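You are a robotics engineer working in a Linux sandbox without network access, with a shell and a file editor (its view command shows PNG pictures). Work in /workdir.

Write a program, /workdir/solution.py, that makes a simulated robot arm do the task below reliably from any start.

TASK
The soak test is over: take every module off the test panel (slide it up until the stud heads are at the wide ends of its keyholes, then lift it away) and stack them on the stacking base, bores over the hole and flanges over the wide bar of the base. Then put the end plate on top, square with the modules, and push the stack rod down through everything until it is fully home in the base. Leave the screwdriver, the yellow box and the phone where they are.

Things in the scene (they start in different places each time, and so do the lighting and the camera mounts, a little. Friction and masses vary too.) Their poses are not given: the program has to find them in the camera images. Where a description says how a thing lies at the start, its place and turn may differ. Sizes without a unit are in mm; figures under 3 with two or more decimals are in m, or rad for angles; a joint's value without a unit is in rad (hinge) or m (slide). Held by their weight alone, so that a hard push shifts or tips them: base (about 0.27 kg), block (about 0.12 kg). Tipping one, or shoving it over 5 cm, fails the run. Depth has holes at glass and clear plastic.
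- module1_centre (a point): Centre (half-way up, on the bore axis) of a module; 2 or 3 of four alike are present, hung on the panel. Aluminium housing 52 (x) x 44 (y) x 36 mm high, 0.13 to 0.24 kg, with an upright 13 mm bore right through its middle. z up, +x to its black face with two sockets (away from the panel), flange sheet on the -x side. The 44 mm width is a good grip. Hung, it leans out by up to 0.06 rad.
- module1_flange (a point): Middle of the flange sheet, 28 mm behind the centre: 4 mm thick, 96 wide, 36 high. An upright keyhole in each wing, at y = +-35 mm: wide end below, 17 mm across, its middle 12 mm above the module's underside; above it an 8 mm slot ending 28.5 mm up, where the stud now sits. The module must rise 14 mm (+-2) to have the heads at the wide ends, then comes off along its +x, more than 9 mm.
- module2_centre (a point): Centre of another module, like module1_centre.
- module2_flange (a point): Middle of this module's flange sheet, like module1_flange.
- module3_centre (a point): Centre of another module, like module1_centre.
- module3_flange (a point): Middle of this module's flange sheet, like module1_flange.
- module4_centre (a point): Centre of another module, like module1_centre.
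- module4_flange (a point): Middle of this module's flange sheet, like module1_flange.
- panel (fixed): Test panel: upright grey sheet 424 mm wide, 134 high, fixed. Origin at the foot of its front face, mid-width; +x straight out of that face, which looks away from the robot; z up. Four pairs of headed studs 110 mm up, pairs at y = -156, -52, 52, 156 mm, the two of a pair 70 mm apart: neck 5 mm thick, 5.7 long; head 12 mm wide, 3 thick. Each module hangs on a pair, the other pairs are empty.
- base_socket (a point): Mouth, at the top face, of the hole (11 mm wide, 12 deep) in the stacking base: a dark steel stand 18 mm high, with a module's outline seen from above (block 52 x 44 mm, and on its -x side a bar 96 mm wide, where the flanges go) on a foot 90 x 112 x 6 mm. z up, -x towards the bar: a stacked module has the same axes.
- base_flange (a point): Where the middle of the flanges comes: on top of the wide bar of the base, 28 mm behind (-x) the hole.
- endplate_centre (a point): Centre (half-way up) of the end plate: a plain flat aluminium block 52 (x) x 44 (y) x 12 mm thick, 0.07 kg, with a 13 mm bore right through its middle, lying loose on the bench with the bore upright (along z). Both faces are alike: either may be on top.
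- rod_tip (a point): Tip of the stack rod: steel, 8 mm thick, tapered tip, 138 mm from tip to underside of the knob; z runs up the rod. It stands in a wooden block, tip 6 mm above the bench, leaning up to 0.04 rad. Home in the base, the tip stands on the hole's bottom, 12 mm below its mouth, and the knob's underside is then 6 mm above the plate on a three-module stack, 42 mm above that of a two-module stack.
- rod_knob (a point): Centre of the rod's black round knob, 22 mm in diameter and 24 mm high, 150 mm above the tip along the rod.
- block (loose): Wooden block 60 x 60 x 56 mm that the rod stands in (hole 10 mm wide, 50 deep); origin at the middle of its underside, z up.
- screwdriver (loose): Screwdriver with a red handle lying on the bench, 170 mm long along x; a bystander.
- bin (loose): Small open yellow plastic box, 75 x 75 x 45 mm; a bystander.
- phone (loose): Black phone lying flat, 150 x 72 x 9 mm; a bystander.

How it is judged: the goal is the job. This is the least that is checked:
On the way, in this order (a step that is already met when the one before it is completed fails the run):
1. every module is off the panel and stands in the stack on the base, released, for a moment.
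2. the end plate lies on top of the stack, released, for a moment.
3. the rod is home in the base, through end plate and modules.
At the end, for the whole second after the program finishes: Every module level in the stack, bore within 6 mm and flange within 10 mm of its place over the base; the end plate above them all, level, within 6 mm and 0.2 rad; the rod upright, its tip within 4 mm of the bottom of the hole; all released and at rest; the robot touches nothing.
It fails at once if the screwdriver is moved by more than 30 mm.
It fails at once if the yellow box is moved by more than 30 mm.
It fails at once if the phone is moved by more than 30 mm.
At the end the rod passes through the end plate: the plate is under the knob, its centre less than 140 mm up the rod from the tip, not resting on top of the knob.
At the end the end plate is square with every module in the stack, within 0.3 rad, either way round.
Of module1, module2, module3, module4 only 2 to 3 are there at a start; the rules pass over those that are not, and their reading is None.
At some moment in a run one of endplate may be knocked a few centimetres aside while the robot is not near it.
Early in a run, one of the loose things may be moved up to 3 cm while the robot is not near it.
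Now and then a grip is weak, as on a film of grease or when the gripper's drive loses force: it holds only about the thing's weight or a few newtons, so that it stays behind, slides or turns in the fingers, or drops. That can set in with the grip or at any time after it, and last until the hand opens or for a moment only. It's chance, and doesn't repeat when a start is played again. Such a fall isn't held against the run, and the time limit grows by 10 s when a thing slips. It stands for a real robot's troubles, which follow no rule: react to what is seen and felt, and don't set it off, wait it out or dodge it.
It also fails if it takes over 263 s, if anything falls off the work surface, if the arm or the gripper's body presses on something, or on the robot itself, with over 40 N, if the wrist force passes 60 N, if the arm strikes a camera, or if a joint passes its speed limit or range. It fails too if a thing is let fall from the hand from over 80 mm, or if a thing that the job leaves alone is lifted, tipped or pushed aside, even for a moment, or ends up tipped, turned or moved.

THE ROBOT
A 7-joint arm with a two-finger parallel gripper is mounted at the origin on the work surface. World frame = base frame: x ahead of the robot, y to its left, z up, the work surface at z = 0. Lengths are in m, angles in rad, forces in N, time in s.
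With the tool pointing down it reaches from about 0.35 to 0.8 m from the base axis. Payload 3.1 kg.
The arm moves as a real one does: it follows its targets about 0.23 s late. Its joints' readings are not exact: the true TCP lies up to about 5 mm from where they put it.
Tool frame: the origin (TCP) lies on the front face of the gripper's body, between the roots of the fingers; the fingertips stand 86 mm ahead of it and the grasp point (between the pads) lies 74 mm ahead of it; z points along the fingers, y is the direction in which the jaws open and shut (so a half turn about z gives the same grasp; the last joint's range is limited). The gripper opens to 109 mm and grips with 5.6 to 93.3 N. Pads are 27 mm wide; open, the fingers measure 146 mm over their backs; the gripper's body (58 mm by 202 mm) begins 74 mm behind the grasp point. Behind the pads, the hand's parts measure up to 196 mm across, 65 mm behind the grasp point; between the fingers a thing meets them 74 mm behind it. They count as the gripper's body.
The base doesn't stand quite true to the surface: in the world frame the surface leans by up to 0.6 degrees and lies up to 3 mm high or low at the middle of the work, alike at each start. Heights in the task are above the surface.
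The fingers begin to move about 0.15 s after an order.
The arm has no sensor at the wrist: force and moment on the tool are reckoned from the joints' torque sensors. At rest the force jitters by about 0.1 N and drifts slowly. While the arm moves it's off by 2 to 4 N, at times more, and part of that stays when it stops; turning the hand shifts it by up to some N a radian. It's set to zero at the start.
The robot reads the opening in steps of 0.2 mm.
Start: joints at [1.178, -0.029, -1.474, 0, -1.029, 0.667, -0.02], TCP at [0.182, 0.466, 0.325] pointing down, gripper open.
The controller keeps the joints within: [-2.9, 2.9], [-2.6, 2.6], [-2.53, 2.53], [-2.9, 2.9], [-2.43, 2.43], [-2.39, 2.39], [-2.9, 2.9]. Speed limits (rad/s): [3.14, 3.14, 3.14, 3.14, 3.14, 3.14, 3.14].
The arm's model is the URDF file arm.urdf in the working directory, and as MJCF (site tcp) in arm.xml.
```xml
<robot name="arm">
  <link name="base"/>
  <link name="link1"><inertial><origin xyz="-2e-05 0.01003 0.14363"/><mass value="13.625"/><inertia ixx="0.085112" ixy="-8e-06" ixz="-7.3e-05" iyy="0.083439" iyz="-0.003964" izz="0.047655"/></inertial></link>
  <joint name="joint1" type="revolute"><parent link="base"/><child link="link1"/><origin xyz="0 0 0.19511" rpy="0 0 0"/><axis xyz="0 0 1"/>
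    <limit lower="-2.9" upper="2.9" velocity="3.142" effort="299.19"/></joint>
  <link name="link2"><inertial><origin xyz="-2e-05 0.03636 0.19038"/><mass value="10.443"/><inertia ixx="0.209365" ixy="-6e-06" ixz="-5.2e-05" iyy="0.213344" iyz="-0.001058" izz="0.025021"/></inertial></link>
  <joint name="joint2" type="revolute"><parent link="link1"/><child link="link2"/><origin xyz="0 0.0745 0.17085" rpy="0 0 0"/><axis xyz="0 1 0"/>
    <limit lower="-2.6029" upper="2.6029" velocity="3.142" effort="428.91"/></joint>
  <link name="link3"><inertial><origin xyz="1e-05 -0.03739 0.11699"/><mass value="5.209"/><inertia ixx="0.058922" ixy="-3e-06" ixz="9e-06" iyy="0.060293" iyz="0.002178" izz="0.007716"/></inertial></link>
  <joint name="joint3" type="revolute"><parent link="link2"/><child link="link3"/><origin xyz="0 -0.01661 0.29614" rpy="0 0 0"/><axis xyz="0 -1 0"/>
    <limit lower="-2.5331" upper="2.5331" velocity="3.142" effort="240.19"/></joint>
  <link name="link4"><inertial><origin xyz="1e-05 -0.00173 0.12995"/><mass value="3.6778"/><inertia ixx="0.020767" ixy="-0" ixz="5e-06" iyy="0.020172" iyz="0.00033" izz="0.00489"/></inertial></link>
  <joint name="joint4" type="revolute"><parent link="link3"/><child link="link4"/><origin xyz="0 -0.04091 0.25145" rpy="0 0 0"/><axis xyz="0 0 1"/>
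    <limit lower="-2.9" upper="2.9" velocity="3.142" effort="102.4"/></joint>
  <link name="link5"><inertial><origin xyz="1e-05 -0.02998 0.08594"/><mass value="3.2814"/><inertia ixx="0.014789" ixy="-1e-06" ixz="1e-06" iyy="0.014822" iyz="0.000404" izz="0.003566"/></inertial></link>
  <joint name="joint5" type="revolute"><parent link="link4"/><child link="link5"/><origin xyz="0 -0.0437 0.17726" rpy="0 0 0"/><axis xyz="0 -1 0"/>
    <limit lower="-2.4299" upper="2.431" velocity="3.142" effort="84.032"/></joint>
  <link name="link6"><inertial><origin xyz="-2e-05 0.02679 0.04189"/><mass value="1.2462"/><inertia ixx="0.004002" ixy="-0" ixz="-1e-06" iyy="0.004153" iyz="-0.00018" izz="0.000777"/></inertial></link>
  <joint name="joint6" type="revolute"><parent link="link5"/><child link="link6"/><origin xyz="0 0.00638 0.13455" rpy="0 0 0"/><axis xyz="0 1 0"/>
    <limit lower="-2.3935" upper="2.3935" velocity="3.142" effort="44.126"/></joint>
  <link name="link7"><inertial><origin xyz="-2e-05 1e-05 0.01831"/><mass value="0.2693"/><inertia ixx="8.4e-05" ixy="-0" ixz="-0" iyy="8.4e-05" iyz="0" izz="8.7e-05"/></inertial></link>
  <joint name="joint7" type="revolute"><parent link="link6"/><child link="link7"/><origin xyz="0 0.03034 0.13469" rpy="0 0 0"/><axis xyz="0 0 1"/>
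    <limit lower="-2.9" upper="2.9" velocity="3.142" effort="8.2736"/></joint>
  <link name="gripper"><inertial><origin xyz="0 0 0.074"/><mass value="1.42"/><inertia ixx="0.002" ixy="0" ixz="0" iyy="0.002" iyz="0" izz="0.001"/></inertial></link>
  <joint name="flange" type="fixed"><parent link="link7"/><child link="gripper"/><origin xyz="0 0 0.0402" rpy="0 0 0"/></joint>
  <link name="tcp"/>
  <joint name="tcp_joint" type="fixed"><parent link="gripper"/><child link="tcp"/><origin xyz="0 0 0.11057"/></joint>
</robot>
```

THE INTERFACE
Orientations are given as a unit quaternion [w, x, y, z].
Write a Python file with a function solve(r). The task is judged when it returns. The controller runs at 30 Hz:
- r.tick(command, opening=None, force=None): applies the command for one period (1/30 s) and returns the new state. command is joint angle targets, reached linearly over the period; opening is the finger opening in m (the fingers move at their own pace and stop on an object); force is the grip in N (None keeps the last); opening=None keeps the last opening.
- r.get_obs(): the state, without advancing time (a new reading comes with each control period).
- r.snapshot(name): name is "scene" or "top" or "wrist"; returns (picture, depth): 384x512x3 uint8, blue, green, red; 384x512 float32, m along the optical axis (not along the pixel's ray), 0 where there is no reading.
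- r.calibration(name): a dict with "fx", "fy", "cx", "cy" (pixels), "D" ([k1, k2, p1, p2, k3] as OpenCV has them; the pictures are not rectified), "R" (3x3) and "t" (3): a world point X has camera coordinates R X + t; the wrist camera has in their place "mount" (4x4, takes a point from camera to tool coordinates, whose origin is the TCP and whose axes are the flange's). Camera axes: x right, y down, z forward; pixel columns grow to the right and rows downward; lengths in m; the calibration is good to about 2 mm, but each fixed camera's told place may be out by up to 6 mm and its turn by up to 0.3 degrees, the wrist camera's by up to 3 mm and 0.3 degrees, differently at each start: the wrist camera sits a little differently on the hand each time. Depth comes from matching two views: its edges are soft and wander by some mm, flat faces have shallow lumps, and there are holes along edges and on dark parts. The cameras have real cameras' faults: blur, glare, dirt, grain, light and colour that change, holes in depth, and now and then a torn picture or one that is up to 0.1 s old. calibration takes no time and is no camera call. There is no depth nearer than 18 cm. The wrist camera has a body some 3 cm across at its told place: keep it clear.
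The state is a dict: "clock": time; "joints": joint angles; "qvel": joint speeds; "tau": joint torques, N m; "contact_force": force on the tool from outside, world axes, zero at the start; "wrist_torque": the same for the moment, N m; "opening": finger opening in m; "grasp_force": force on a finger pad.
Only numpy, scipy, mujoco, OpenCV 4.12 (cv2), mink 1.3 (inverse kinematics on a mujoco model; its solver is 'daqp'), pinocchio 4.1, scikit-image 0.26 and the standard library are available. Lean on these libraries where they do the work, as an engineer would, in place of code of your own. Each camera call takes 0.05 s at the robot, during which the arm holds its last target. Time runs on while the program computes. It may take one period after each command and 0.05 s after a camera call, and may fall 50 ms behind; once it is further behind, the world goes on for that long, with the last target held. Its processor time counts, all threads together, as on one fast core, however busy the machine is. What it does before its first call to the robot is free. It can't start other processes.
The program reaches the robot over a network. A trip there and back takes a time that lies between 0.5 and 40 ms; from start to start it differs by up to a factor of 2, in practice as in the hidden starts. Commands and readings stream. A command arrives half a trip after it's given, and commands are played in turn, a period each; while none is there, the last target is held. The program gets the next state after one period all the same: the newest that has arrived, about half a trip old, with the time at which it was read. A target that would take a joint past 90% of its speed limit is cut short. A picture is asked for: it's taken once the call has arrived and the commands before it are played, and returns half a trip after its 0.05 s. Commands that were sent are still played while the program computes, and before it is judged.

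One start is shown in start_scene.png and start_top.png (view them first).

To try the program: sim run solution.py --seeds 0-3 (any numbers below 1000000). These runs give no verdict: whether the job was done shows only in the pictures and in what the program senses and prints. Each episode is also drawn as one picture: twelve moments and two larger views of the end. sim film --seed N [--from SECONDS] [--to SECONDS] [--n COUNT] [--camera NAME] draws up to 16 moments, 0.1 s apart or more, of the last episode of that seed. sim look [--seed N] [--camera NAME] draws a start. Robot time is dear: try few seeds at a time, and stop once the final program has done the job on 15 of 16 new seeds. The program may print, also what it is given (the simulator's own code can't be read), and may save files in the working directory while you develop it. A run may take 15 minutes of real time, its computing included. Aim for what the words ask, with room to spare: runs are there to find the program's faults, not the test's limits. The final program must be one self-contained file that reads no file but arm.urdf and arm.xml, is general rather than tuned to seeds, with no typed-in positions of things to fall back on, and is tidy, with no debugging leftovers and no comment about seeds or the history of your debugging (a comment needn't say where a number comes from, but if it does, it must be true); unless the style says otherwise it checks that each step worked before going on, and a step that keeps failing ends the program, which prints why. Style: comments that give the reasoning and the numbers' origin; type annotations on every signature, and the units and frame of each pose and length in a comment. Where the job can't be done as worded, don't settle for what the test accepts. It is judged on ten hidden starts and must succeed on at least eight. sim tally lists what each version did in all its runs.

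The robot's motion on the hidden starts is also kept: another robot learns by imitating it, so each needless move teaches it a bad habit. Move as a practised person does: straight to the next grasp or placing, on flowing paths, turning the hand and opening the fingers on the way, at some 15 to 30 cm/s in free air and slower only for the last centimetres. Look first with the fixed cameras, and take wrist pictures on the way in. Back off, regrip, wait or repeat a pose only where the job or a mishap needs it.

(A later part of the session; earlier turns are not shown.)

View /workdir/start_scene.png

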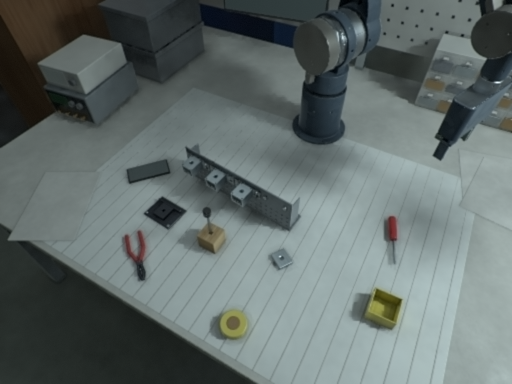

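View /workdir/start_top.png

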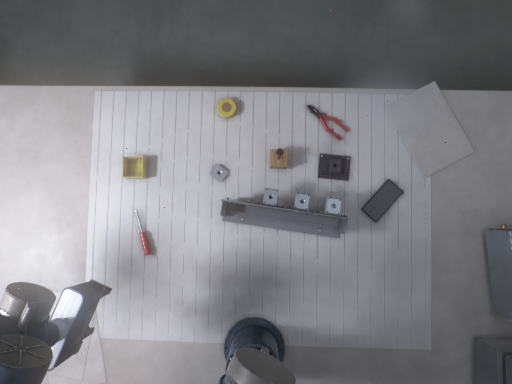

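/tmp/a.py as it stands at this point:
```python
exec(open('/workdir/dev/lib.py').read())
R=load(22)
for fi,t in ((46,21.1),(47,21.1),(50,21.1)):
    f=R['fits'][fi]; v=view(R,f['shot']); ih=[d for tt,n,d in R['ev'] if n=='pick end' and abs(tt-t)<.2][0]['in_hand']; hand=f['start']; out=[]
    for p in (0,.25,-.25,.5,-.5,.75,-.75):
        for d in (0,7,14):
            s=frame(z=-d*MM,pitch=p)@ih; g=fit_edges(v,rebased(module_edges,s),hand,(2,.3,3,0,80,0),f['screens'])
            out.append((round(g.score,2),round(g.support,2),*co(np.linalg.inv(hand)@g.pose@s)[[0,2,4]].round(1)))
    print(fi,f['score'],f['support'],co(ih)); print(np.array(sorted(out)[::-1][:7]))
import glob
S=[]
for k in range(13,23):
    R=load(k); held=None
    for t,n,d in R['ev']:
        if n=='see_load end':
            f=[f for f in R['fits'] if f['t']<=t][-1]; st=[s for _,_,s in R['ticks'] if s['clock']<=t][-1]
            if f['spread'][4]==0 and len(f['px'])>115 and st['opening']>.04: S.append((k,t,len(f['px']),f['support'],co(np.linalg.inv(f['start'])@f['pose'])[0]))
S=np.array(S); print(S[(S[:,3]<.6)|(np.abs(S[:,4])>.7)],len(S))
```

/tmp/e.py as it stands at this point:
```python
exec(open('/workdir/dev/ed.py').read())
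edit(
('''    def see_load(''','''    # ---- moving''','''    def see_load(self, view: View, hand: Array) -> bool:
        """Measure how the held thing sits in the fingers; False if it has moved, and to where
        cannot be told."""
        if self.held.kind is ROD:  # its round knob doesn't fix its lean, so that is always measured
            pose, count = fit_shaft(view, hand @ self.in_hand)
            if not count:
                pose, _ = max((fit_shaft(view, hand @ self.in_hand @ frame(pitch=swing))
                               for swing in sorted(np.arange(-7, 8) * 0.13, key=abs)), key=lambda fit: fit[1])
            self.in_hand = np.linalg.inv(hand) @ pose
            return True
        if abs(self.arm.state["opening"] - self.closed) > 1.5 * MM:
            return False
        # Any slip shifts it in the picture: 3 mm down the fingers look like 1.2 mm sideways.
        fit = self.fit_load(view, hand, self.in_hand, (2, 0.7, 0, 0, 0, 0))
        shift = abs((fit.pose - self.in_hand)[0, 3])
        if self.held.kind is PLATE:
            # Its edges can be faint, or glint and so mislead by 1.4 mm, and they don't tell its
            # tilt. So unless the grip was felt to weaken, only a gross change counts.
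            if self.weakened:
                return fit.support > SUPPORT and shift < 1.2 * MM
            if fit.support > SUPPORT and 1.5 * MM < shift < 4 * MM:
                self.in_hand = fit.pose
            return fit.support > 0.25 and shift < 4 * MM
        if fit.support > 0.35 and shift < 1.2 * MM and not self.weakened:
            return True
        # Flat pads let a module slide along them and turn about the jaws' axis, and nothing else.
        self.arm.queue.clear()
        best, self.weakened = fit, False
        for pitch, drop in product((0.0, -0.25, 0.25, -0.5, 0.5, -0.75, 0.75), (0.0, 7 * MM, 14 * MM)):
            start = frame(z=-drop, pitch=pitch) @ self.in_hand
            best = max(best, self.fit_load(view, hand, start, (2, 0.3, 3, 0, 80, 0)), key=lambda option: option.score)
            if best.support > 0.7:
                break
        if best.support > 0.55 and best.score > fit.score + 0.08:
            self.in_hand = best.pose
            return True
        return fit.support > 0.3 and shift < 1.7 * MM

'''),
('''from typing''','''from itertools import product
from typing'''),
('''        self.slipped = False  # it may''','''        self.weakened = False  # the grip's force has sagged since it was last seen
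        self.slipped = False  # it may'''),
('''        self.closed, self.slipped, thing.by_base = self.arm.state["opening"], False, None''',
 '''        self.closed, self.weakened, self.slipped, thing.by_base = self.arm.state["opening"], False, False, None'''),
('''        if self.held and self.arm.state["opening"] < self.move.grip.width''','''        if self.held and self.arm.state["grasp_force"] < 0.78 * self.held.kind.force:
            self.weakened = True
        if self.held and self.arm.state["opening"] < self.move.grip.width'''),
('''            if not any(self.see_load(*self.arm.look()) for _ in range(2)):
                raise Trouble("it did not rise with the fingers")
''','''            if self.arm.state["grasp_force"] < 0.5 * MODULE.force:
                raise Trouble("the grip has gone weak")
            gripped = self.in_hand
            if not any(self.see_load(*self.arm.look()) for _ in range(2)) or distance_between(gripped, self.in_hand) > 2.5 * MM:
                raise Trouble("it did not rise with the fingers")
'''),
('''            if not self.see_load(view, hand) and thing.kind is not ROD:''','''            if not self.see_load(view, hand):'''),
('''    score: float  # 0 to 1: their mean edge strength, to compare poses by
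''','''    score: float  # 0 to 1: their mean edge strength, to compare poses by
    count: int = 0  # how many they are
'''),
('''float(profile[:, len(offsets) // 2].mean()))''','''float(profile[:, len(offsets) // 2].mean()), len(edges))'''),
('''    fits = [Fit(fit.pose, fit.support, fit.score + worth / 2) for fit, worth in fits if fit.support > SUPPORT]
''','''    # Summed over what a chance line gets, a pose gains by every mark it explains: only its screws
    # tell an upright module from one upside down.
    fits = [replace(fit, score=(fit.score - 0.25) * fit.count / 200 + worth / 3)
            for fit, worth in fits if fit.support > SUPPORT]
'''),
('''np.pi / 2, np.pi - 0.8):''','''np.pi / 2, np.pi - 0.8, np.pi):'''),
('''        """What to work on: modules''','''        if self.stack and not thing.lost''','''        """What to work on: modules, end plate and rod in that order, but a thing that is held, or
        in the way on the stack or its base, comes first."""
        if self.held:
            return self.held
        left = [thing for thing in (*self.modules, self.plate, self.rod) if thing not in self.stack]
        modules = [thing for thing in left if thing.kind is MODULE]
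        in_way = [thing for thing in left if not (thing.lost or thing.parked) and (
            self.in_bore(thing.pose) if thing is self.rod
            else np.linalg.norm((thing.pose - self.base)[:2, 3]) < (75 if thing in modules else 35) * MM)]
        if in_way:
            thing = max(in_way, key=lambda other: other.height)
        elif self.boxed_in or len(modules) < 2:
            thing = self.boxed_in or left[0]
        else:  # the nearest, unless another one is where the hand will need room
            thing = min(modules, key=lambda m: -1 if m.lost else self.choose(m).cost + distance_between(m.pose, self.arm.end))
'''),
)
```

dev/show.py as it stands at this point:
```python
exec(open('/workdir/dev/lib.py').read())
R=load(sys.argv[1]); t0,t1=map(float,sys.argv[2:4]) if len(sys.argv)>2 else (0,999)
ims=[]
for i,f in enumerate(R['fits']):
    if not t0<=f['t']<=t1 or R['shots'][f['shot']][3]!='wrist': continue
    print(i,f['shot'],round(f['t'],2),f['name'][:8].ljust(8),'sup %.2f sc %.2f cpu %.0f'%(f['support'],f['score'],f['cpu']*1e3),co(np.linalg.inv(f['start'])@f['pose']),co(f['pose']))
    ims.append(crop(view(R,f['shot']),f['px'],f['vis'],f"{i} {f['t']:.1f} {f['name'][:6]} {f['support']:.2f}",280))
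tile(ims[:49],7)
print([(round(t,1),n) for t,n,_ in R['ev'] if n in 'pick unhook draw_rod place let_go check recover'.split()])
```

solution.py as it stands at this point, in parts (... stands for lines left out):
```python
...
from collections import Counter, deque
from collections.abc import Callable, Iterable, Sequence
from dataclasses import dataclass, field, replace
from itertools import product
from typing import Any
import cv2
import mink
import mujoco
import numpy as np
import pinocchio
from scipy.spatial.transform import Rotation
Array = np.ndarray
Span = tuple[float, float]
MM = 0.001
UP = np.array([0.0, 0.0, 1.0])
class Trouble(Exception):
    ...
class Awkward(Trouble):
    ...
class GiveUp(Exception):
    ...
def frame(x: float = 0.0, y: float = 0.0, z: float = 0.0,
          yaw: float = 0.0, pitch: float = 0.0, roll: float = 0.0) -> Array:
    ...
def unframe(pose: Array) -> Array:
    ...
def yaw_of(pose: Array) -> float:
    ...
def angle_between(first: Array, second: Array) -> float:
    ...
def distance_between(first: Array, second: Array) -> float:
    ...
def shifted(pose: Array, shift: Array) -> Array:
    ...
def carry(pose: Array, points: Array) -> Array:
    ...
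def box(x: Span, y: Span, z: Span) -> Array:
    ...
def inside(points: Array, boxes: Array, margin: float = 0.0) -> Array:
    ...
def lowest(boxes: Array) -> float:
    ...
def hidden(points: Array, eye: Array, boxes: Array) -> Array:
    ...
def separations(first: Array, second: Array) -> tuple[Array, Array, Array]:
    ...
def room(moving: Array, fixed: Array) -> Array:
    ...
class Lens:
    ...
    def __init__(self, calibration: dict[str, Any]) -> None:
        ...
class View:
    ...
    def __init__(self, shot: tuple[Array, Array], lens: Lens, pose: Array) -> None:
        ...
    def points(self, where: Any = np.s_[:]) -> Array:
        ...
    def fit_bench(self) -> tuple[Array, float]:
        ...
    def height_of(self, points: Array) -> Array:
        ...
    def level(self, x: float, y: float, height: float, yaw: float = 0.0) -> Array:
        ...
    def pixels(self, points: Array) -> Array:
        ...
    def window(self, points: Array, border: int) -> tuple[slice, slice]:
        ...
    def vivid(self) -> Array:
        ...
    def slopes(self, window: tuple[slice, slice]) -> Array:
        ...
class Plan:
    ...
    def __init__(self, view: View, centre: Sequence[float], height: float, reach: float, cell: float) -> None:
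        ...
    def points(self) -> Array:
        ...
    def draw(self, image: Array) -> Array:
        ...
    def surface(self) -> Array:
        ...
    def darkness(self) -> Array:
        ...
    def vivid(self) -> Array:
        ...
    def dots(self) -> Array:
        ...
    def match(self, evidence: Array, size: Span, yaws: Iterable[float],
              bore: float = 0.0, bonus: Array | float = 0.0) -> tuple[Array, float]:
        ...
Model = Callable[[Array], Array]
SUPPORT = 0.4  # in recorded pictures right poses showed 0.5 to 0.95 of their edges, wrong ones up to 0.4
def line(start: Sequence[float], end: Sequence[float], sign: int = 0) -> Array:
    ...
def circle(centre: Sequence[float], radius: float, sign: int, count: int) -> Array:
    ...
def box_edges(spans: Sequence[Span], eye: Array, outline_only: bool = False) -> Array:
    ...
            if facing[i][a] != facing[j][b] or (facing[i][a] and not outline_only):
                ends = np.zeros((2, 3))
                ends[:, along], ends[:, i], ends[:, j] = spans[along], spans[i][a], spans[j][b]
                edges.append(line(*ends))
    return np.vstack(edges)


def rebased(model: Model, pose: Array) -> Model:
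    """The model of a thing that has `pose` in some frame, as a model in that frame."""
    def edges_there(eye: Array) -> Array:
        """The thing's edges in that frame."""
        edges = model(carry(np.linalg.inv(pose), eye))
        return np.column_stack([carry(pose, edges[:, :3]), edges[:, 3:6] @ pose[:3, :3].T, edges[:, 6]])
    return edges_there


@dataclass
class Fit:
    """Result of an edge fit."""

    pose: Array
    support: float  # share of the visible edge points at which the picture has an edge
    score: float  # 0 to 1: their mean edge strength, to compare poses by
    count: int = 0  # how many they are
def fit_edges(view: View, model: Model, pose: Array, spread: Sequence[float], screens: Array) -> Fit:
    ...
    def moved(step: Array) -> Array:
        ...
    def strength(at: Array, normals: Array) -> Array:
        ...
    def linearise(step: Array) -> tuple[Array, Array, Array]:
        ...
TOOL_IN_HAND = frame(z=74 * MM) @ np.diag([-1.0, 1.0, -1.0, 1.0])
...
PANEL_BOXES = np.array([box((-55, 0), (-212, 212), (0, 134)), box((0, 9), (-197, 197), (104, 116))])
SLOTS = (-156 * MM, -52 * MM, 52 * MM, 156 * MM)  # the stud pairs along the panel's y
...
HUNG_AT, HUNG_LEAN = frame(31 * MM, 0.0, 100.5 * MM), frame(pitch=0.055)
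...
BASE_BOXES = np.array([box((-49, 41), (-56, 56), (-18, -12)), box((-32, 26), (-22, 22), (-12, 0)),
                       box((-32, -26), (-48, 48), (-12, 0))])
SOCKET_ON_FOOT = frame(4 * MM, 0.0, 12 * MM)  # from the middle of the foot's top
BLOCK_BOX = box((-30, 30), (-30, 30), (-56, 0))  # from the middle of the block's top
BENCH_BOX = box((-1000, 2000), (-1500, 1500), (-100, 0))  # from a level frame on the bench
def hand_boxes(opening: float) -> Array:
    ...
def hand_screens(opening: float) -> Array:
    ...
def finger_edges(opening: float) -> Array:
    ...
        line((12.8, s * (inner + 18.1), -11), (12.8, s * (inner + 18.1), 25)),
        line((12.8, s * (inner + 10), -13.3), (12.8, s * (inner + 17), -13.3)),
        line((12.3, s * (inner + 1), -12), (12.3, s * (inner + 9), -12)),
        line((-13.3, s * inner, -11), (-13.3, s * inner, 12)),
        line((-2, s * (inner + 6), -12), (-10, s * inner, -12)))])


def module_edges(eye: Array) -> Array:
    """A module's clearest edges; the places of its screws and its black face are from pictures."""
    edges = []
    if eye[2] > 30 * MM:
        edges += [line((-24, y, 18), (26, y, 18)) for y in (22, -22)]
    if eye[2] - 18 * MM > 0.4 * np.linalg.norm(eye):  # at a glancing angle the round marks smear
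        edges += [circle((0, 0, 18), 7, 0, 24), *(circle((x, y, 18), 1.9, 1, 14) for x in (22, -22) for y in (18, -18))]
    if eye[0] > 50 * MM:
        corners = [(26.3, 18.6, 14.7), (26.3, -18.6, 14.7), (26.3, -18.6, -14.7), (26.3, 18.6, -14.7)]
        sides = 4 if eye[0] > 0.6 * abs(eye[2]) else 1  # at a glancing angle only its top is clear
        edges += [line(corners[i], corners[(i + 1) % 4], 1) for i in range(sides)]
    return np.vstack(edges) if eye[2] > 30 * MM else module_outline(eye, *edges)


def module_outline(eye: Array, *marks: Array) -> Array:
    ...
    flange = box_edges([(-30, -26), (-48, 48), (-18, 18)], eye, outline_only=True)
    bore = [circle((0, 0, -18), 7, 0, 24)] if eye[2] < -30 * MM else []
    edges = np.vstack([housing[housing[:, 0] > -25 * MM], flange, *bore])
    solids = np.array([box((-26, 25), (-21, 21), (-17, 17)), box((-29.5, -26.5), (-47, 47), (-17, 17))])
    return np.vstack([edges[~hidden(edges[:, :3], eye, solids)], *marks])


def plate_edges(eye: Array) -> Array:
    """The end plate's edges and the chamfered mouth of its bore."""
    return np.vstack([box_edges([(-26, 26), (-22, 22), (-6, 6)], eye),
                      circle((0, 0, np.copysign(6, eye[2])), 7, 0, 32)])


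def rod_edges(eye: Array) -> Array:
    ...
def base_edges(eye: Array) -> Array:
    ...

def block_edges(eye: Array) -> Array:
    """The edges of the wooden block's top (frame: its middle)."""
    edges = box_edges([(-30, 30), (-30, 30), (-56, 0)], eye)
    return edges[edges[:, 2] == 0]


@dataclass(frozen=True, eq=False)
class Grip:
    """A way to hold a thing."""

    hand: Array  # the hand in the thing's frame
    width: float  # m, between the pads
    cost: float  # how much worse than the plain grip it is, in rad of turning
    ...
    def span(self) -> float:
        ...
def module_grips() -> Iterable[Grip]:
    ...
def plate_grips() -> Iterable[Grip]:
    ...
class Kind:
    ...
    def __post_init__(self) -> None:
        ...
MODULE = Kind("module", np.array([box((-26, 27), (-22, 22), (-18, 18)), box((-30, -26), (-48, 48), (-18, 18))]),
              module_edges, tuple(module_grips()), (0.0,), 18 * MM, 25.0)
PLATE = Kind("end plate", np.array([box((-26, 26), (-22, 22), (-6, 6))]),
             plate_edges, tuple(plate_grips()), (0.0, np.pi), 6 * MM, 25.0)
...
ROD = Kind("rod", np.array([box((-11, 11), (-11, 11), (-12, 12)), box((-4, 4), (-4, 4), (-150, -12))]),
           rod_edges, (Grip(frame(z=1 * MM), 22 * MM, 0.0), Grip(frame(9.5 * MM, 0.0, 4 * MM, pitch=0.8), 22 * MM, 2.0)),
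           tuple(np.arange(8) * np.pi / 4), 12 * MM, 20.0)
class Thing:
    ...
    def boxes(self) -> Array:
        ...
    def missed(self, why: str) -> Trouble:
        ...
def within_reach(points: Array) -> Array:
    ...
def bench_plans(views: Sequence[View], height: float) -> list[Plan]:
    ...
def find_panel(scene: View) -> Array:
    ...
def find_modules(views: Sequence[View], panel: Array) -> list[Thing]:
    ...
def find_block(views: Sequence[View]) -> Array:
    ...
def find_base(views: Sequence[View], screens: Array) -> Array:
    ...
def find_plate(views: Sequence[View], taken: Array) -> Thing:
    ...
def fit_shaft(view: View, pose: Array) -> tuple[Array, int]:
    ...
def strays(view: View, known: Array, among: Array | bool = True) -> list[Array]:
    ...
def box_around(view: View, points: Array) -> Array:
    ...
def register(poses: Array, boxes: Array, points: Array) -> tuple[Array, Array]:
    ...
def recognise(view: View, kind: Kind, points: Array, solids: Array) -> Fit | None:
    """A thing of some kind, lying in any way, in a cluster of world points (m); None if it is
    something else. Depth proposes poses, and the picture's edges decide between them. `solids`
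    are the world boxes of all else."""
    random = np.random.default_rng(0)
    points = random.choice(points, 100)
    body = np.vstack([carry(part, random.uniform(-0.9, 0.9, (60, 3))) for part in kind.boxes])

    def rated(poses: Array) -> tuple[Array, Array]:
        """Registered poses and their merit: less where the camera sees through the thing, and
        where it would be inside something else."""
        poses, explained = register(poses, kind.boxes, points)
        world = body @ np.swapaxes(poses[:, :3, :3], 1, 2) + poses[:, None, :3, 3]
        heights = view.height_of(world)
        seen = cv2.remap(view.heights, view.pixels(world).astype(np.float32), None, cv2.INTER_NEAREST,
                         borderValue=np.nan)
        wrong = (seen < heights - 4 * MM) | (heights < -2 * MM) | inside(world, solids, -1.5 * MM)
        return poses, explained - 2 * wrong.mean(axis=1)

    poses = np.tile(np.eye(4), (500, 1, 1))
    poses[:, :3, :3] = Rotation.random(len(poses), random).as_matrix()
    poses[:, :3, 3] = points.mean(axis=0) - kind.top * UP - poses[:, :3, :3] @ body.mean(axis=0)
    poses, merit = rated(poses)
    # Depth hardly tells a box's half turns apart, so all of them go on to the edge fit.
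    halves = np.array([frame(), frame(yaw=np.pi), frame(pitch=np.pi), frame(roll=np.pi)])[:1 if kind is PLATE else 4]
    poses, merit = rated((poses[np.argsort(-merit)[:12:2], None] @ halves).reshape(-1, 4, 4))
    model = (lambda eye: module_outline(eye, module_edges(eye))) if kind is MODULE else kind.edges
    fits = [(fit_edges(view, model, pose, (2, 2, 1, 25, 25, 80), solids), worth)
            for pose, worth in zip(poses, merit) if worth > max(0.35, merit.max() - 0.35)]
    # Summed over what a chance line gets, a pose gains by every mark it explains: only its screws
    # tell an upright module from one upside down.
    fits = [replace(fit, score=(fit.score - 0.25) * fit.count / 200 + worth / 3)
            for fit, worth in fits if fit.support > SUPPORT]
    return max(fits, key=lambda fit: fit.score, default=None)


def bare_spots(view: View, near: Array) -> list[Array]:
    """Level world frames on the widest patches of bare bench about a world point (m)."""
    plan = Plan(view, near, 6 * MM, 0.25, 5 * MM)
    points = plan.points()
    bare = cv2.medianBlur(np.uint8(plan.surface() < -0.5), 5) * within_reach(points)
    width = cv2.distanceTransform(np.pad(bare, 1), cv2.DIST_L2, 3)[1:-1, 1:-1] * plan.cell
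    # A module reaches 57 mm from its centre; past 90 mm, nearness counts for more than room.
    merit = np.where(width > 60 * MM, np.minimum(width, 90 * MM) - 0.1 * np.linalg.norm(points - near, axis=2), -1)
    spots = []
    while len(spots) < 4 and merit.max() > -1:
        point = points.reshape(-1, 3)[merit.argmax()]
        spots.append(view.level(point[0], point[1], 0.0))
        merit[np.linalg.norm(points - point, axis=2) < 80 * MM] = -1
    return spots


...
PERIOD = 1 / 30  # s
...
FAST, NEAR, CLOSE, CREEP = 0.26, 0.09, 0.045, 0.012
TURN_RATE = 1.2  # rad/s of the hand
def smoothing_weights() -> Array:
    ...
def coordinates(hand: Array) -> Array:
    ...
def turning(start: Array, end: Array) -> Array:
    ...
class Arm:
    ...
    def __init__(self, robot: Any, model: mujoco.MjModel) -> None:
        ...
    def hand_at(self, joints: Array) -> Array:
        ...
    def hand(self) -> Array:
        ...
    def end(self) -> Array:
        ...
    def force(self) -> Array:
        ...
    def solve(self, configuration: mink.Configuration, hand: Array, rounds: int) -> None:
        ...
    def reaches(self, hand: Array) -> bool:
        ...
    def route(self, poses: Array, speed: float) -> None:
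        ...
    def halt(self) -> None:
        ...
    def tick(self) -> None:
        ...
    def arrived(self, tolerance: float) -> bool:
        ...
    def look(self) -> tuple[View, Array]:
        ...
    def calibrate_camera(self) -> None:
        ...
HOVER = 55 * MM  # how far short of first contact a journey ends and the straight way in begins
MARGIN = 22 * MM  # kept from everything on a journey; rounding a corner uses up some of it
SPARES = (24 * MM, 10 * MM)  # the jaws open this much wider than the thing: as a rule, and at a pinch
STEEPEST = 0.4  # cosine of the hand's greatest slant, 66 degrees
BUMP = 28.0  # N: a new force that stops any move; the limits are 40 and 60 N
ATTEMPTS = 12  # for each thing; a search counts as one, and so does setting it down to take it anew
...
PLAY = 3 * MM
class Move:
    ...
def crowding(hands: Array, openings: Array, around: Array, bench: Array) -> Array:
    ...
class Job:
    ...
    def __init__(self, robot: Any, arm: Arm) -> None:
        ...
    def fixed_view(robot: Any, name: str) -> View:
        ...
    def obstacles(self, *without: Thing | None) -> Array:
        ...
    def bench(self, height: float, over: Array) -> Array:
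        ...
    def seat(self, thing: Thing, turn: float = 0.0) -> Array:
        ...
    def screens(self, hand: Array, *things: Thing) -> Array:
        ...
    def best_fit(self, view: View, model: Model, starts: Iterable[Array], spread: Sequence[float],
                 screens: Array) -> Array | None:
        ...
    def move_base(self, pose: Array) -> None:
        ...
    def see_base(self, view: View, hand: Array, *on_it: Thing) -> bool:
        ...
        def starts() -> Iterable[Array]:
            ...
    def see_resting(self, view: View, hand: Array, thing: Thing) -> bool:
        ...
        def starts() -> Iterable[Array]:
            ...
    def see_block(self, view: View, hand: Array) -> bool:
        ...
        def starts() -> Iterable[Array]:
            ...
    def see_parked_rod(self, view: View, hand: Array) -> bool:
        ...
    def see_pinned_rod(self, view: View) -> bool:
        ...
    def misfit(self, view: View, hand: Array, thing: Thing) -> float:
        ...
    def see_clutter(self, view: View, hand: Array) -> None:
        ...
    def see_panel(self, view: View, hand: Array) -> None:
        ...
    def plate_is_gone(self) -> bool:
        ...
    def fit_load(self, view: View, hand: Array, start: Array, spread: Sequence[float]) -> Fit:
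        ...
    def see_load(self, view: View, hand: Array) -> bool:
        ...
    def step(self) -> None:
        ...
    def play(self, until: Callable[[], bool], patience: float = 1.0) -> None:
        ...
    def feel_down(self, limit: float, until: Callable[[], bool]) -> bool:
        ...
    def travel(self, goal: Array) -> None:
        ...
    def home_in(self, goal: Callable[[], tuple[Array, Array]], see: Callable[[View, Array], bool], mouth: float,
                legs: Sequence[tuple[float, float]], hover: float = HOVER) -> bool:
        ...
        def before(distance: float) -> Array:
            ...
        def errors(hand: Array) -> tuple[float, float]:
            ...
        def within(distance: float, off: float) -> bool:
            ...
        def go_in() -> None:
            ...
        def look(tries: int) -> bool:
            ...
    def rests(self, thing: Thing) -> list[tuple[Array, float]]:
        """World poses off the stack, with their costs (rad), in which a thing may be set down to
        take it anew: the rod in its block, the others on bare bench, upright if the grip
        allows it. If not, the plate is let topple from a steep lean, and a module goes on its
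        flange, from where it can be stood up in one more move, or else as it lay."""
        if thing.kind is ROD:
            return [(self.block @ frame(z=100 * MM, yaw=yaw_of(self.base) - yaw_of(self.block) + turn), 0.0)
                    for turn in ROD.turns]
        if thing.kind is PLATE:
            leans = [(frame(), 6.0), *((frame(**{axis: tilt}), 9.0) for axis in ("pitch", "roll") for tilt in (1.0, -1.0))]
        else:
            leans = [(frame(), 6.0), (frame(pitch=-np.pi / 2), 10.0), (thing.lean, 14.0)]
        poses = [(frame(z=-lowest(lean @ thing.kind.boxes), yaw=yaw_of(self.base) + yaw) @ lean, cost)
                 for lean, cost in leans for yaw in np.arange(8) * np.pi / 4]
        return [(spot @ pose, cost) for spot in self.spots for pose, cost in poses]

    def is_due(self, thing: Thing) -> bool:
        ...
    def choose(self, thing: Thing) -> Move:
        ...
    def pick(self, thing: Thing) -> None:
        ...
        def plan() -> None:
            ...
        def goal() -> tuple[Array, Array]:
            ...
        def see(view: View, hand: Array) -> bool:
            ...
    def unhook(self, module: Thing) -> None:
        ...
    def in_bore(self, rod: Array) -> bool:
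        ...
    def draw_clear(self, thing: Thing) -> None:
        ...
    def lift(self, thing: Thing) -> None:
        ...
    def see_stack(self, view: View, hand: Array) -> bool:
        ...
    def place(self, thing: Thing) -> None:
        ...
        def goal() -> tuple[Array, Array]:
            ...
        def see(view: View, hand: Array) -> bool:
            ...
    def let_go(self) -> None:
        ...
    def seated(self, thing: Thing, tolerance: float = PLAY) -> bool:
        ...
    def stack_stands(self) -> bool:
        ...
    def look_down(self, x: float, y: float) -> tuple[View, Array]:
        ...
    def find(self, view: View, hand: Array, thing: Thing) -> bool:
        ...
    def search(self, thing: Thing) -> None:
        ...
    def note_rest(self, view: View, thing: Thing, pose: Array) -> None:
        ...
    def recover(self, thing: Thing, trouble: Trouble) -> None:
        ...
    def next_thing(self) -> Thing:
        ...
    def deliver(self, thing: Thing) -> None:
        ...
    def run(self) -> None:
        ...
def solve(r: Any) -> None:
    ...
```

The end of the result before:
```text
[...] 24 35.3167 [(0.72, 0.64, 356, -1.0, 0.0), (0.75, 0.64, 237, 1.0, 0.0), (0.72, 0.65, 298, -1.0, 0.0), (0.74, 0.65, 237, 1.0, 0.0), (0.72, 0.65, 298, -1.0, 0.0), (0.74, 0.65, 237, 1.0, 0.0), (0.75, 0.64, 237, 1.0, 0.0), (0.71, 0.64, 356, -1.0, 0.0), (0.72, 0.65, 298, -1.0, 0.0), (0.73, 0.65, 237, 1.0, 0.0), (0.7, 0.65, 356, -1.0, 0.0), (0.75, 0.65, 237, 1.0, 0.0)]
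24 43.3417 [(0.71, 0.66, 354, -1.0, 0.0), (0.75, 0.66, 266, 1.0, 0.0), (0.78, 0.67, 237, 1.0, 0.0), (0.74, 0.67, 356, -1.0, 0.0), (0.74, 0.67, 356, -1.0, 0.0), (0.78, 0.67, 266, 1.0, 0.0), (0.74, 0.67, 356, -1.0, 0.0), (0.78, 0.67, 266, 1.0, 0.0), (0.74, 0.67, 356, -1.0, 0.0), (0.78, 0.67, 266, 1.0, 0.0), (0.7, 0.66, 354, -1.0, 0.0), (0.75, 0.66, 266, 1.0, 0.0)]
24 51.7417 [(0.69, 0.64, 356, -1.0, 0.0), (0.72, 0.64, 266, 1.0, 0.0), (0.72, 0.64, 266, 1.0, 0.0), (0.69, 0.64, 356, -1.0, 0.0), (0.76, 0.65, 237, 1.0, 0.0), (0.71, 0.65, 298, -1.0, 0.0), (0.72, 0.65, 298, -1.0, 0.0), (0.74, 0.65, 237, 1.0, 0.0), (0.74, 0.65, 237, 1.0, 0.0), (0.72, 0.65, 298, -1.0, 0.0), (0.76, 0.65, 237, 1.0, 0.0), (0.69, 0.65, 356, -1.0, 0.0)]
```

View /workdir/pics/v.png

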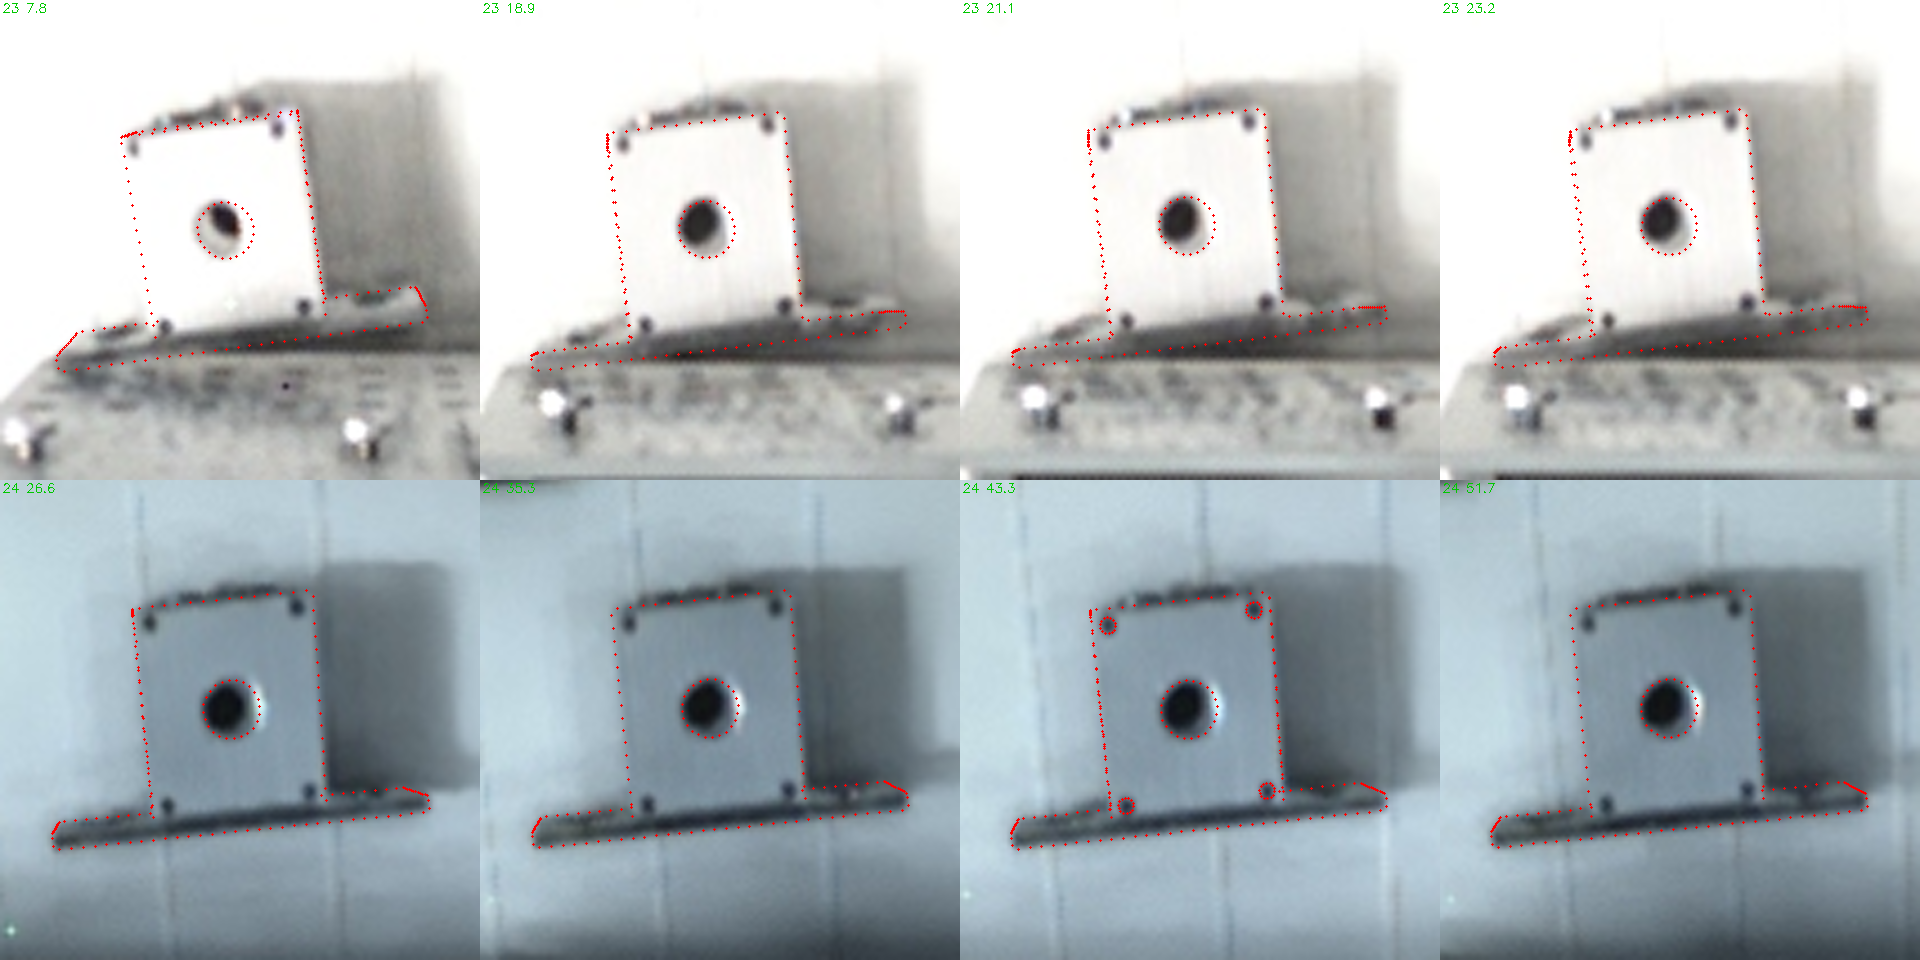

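```bash
cd /workdir && cat > /tmp/e.py <<'E'
exec(open('/workdir/dev/ed.py').read())
edit(
('''def module_edges(''','''def plate_edges(''','''def module_marks(eye: Array) -> Array:
    """What tells a module's top from its underside: four screws, and the two sockets low on its
    face (places from pictures). At a glancing angle they smear, and are left out."""
    edges = [np.empty((0, 7))]
    if eye[2] - 18 * MM > 0.4 * np.linalg.norm(eye):
        edges += [circle((x, y, 18), 1.9, 1, 14) for x in (22, -22) for y in (18, -18)]
    if eye[0] - 26 * MM > 0.6 * np.linalg.norm(eye):
        edges += [moved_edges(circle((4.5, y, 27.5), 4, 1, 16), frame(pitch=np.pi / 2)) for y in (9, -9)]
    return np.vstack(edges)


def module_faces(eye: Array) -> Array:
    """A module's bore and its black face (size from pictures), as far as they show clearly."""
    edges = [np.empty((0, 7))]
    if abs(eye[2]) - 18 * MM > 0.4 * np.linalg.norm(eye):
        edges.append(circle((0, 0, np.copysign(18, eye[2])), 7, 0, 24))
    if eye[0] > 50 * MM:
        corners = [(26.3, 18.6, 14.7), (26.3, -18.6, 14.7), (26.3, -18.6, -14.7), (26.3, 18.6, -14.7)]
        sides = range(4) if eye[0] > 0.6 * abs(eye[2]) else (0 if eye[2] > 0 else 2,)  # or only the near one
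        edges += [line(corners[i], corners[(i + 1) % 4], 1) for i in sides]
    return np.vstack(edges)


def module_outline(eye: Array) -> Array:
    """All edges of a module that show and are alike either way up."""
    housing = box_edges([(-26, 26), (-22, 22), (-18, 18)], eye)
    flange = box_edges([(-30, -26), (-48, 48), (-18, 18)], eye, outline_only=True)
    edges = np.vstack([housing[housing[:, 0] > -25 * MM], flange])
    solids = np.array([box((-26, 25), (-21, 21), (-17, 17)), box((-29.5, -26.5), (-47, 47), (-17, 17))])
    return np.vstack([edges[~hidden(edges[:, :3], eye, solids)], module_faces(eye)])


def module_edges(eye: Array) -> Array:
    """A module's clearest edges."""
    if eye[2] < 30 * MM:
        return np.vstack([module_outline(eye), module_marks(eye)])
    return np.vstack([*(line((-24, y, 18), (26, y, 18)) for y in (22, -22)), module_faces(eye), module_marks(eye)])


'''),
('''def rebased(''','''@dataclass
class Fit''','''def moved_edges(edges: Array, pose: Array) -> Array:
    """Edges given in the frame of `pose`, in the frame that `pose` is given in."""
    return np.column_stack([carry(pose, edges[:, :3]), edges[:, 3:6] @ pose[:3, :3].T, edges[:, 6]])


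def rebased(model: Model, pose: Array) -> Model:
    """The model of a thing that has `pose` in some frame, as a model in that frame."""
    return lambda eye: moved_edges(model(carry(np.linalg.inv(pose), eye)), pose)


'''),
('''    count: int = 0  # how many they are
''',''),
(''', len(edges))''',''')'''),
('''    # Depth hardly tells a box's half turns''','''def bare_spots''','''    # Depth may mistake which end a module's flange is on, so the best go on both ways round.
    halves = np.array([frame(), frame(yaw=np.pi)])[:2 if kind is MODULE else 1]
    poses, merit = rated((poses[np.argsort(-merit)[:16:2], None] @ halves).reshape(-1, 4, 4))
    model = module_outline if kind is MODULE else kind.edges
    fits = [(fit_edges(view, model, pose, (2, 2, 1, 25, 25, 80), solids), worth)
            for pose, worth in zip(poses, merit) if worth > max(0.35, merit.max() - 0.25)]
    best = max((replace(fit, score=fit.score + worth / 2) for fit, worth in fits if fit.support > SUPPORT),
               key=lambda fit: fit.score, default=None)
    if best and kind is MODULE:  # a side without marks scores what chance gives
        best.pose = max(best.pose, best.pose @ frame(roll=np.pi),
                        key=lambda pose: fit_edges(view, module_marks, pose, (1, 1, 1, 0, 0, 0), solids).score or 0.25)
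    return best


'''),
('''            leans = [(frame(), 6.0), (frame(pitch=-np.pi / 2), 10.0), (thing.lean, 14.0)]
        poses = [(frame(z=-lowest(lean @ thing.kind.boxes), yaw=yaw_of(self.base) + yaw) @ lean, cost)
                 for lean, cost in leans for yaw in np.arange(8) * np.pi / 4]
''','''            leans = [(frame(), 6.0), (frame(pitch=-np.pi / 2), 10.0)]
        turns = [(frame(yaw=yaw_of(self.base) + k * np.pi / 4) @ lean, cost) for lean, cost in leans for k in range(8)]
        if thing.kind is MODULE:
            turns += [(frame(yaw=yaw) @ shifted(thing.pose, -thing.pose[:3, 3]), 14.0) for yaw in (1.6, -1.6)]
        poses = [(frame(z=-lowest(turn @ thing.kind.boxes)) @ turn, cost) for turn, cost in turns]
'''),
('''or else as it lay."""''','''or else is just turned by a quarter."""'''),
)
E
python3 /tmp/e.py; python3 dev/show.py 23 13 16.5 | cut -c1-170; cat > /tmp/a.py <<'E'
exec(open('/workdir/dev/lib.py').read())
for k in (21,22,23,24):
    R=load(k)
    for t,n,d in R['ev']:
        if n=='find end':
            i=max(i for i,s in enumerate(R['shots']) if s[2]<=t); v=view(R,i); F=[f for f in R['fits'] if f['shot']==i and f['spread'][5]==80]; sc=F[0]['screens']; t0=time.time()
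            fs=[recognise(v,MODULE,p,sc) for p in strays(v,sc,~v.vivid()&(v.heights>.0103))]
            print(k,t,[None if f is None else (co(f.pose).round(),[round(fit_edges(v,module_marks,p,(1,1,1,0,0,0),sc).score,2) for p in (f.pose,f.pose@frame(roll=np.pi))]) for f in fs],'%.2f'%(time.time()-t0))
E
python3 /tmp/a.py
```

View /workdir/pics/v.png

```text
33 15 13.74 edges_th sup 0.68 sc 0.60 cpu 18 [ 0.44  0.06  0.    0.    0.   -0.  ] [ 551.15 -189.3    83.39  -89.46    4.92    8.8 ]
34 15 13.78 base_edg sup 0.83 sc 0.81 cpu 25 [ 1.16  0.31 -1.38 13.02  0.    0.  ] [ 553.04 -191.3    13.97  -70.86    3.49   15.34]
35 16 14.3 edges_th sup 0.68 sc 0.62 cpu 19 [0.43 0.08 0.   0.   0.   0.  ] [ 554.1  -191.27   51.63  -72.17    3.12   14.99]
36 16 14.33 base_edg sup 0.81 sc 0.75 cpu 27 [-0.52 -0.24 -1.54 -2.12  0.    0.  ] [ 553.01 -191.39   13.58  -72.93    3.23   15.3 ]
37 17 16.22 base_edg sup 0.73 sc 0.77 cpu 27 [-0.23  0.42  0.17 -3.58  0.    0.  ] [ 553.48 -190.87   15.63  -76.45    3.77   15.36]
38 17 16.25 edges_th sup 0.81 sc 0.73 cpu 16 [ 3.01 -0.05  0.81  6.62  0.    0.  ] [ 556.43 -191.56   34.25  -69.92    3.67   15.38]
39 18 16.34 base_edg sup 0.76 sc 0.78 cpu 24 [ 1.34 -0.26 -0.   -3.14  0.    0.  ] [ 554.72 -191.24   22.08  -79.57    1.21   14.47]
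40 18 16.38 edges_th sup 0.81 sc 0.72 cpu 15 [ 2.77  0.35  1.3   6.16 -0.    0.  ] [ 557.78 -191.92   41.38  -70.02    1.07   14.48]
[(0.0, 'pick'), (4.2, 'lift'), (5.3, 'place'), (6.0, 'let_go'), (6.7, 'search'), (7.8, 'pick'), (11.5, 'lift'), (12.6, 'place'), (15.5, 'let_go'), (16.1, 'seated'), (16.4
21 7.8083 [(array([524.,  81.,  18., -21.,  14.,  44.]), [0.65, 0.0])] 1.17
21 9.9167 [(array([524.,  80.,  17., -31.,   5.,  -4.]), [0.67, 0.0]), None] 2.24
21 12.0917 [(array([525.,  81.,  17., -26.,   1.,  13.]), [0.67, 0.0])] 1.16
21 13.9083 [(array([524.,  81.,  17., -20.,  11.,  33.]), [0.66, 0.0]), (array([443., 453.,  27., 311., -35., 932.]), [0.0, 0.0])] 2.10
21 15.95 [(array([523.,  79.,  16., -28.,  10., -45.]), [0.67, 0.0]), (array([524.,  80.,  17., -24.,  -4.,  12.]), [0.67, 0.0])] 1.93
21 18.225 [(array([525.,  80.,  17., -25.,  -1., -10.]), [0.67, 0.0]), None] 1.91
22 7.5417 [(array([ 491.,  188.,   19., -114.,   15.,    7.]), [0.47, 0.0]), None] 2.19
22 16.8167 [None, (array([551.,  54.,  18., -13.,  29.,  -3.]), [0.31, 0.0])] 2.08
22 31.1083 [(array([632., 317.,  19.,  38.,  10.,  25.]), [0.64, 0.0]), None] 2.05
22 33.0417 [(array([632., 317.,  19.,  41.,  -7.,  31.]), [0.63, 0.0]), None] 2.12
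22 34.9417 [(array([632., 317.,  19.,  46.,  -0.,  19.]), [0.63, 0.0]), None] 2.10
23 7.7583 [(array([521.,  80.,  17.,  17.,   9.,  57.]), [0.65, 0.0])] 1.19
23 18.875 [(array([519.,  79.,  17.,   1.,  79., -16.]), [0.61, 0.0]), (array([ 450.,  454.,   31., 1044.,  754., 1002.]), [0.0, 0.0])] 2.15
23 21.0583 [(array([519.,  80.,  17.,  13.,  91.,  20.]), [0.65, 0.0]), (array([  447.,   444.,    38., -3068.,   297.,  1952.]), [0.0, 0.0])] 2.26
23 23.25 [(array([520.,  80.,  17.,  13.,  28.,  13.]), [0.66, 0.0])] 1.15
23 25.225 [(array([520.,  80.,  17.,   9.,  72.,  34.]), [0.65, 0.0]), (array([  442.,   448.,    37., -2796.,    44., -1332.]), [0.0, 0.0])] 2.18
23 27.4083 [(array([520.,  80.,  16.,  26.,  -3.,  27.]), [0.64, 0.0])] 1.10
24 26.5583 [(array([ 587., -210.,   28., 1614.,  -34.,    4.]), [0.0, 0.0]), (array([527.,  56.,  18.,  27.,   7.,  21.]), [0.66, 0.0])] 2.07
24 35.3167 [(array([529., 156.,  19.,  32.,   8.,   6.]), [0.63, 0.0]), None] 2.20
24 43.3417 [None, (array([539.,  36.,  18.,  28.,  10.,  25.]), [0.66, 0.0])] 2.17
24 51.7417 [(array([529., 141.,  19.,  28.,   7.,  22.]), [0.63, 0.0]), None] 2.07
24 59.8167 [None, (array([533.,  20.,  19.,  34.,  11.,  17.]), [0.65, 0.0])] 1.99
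```

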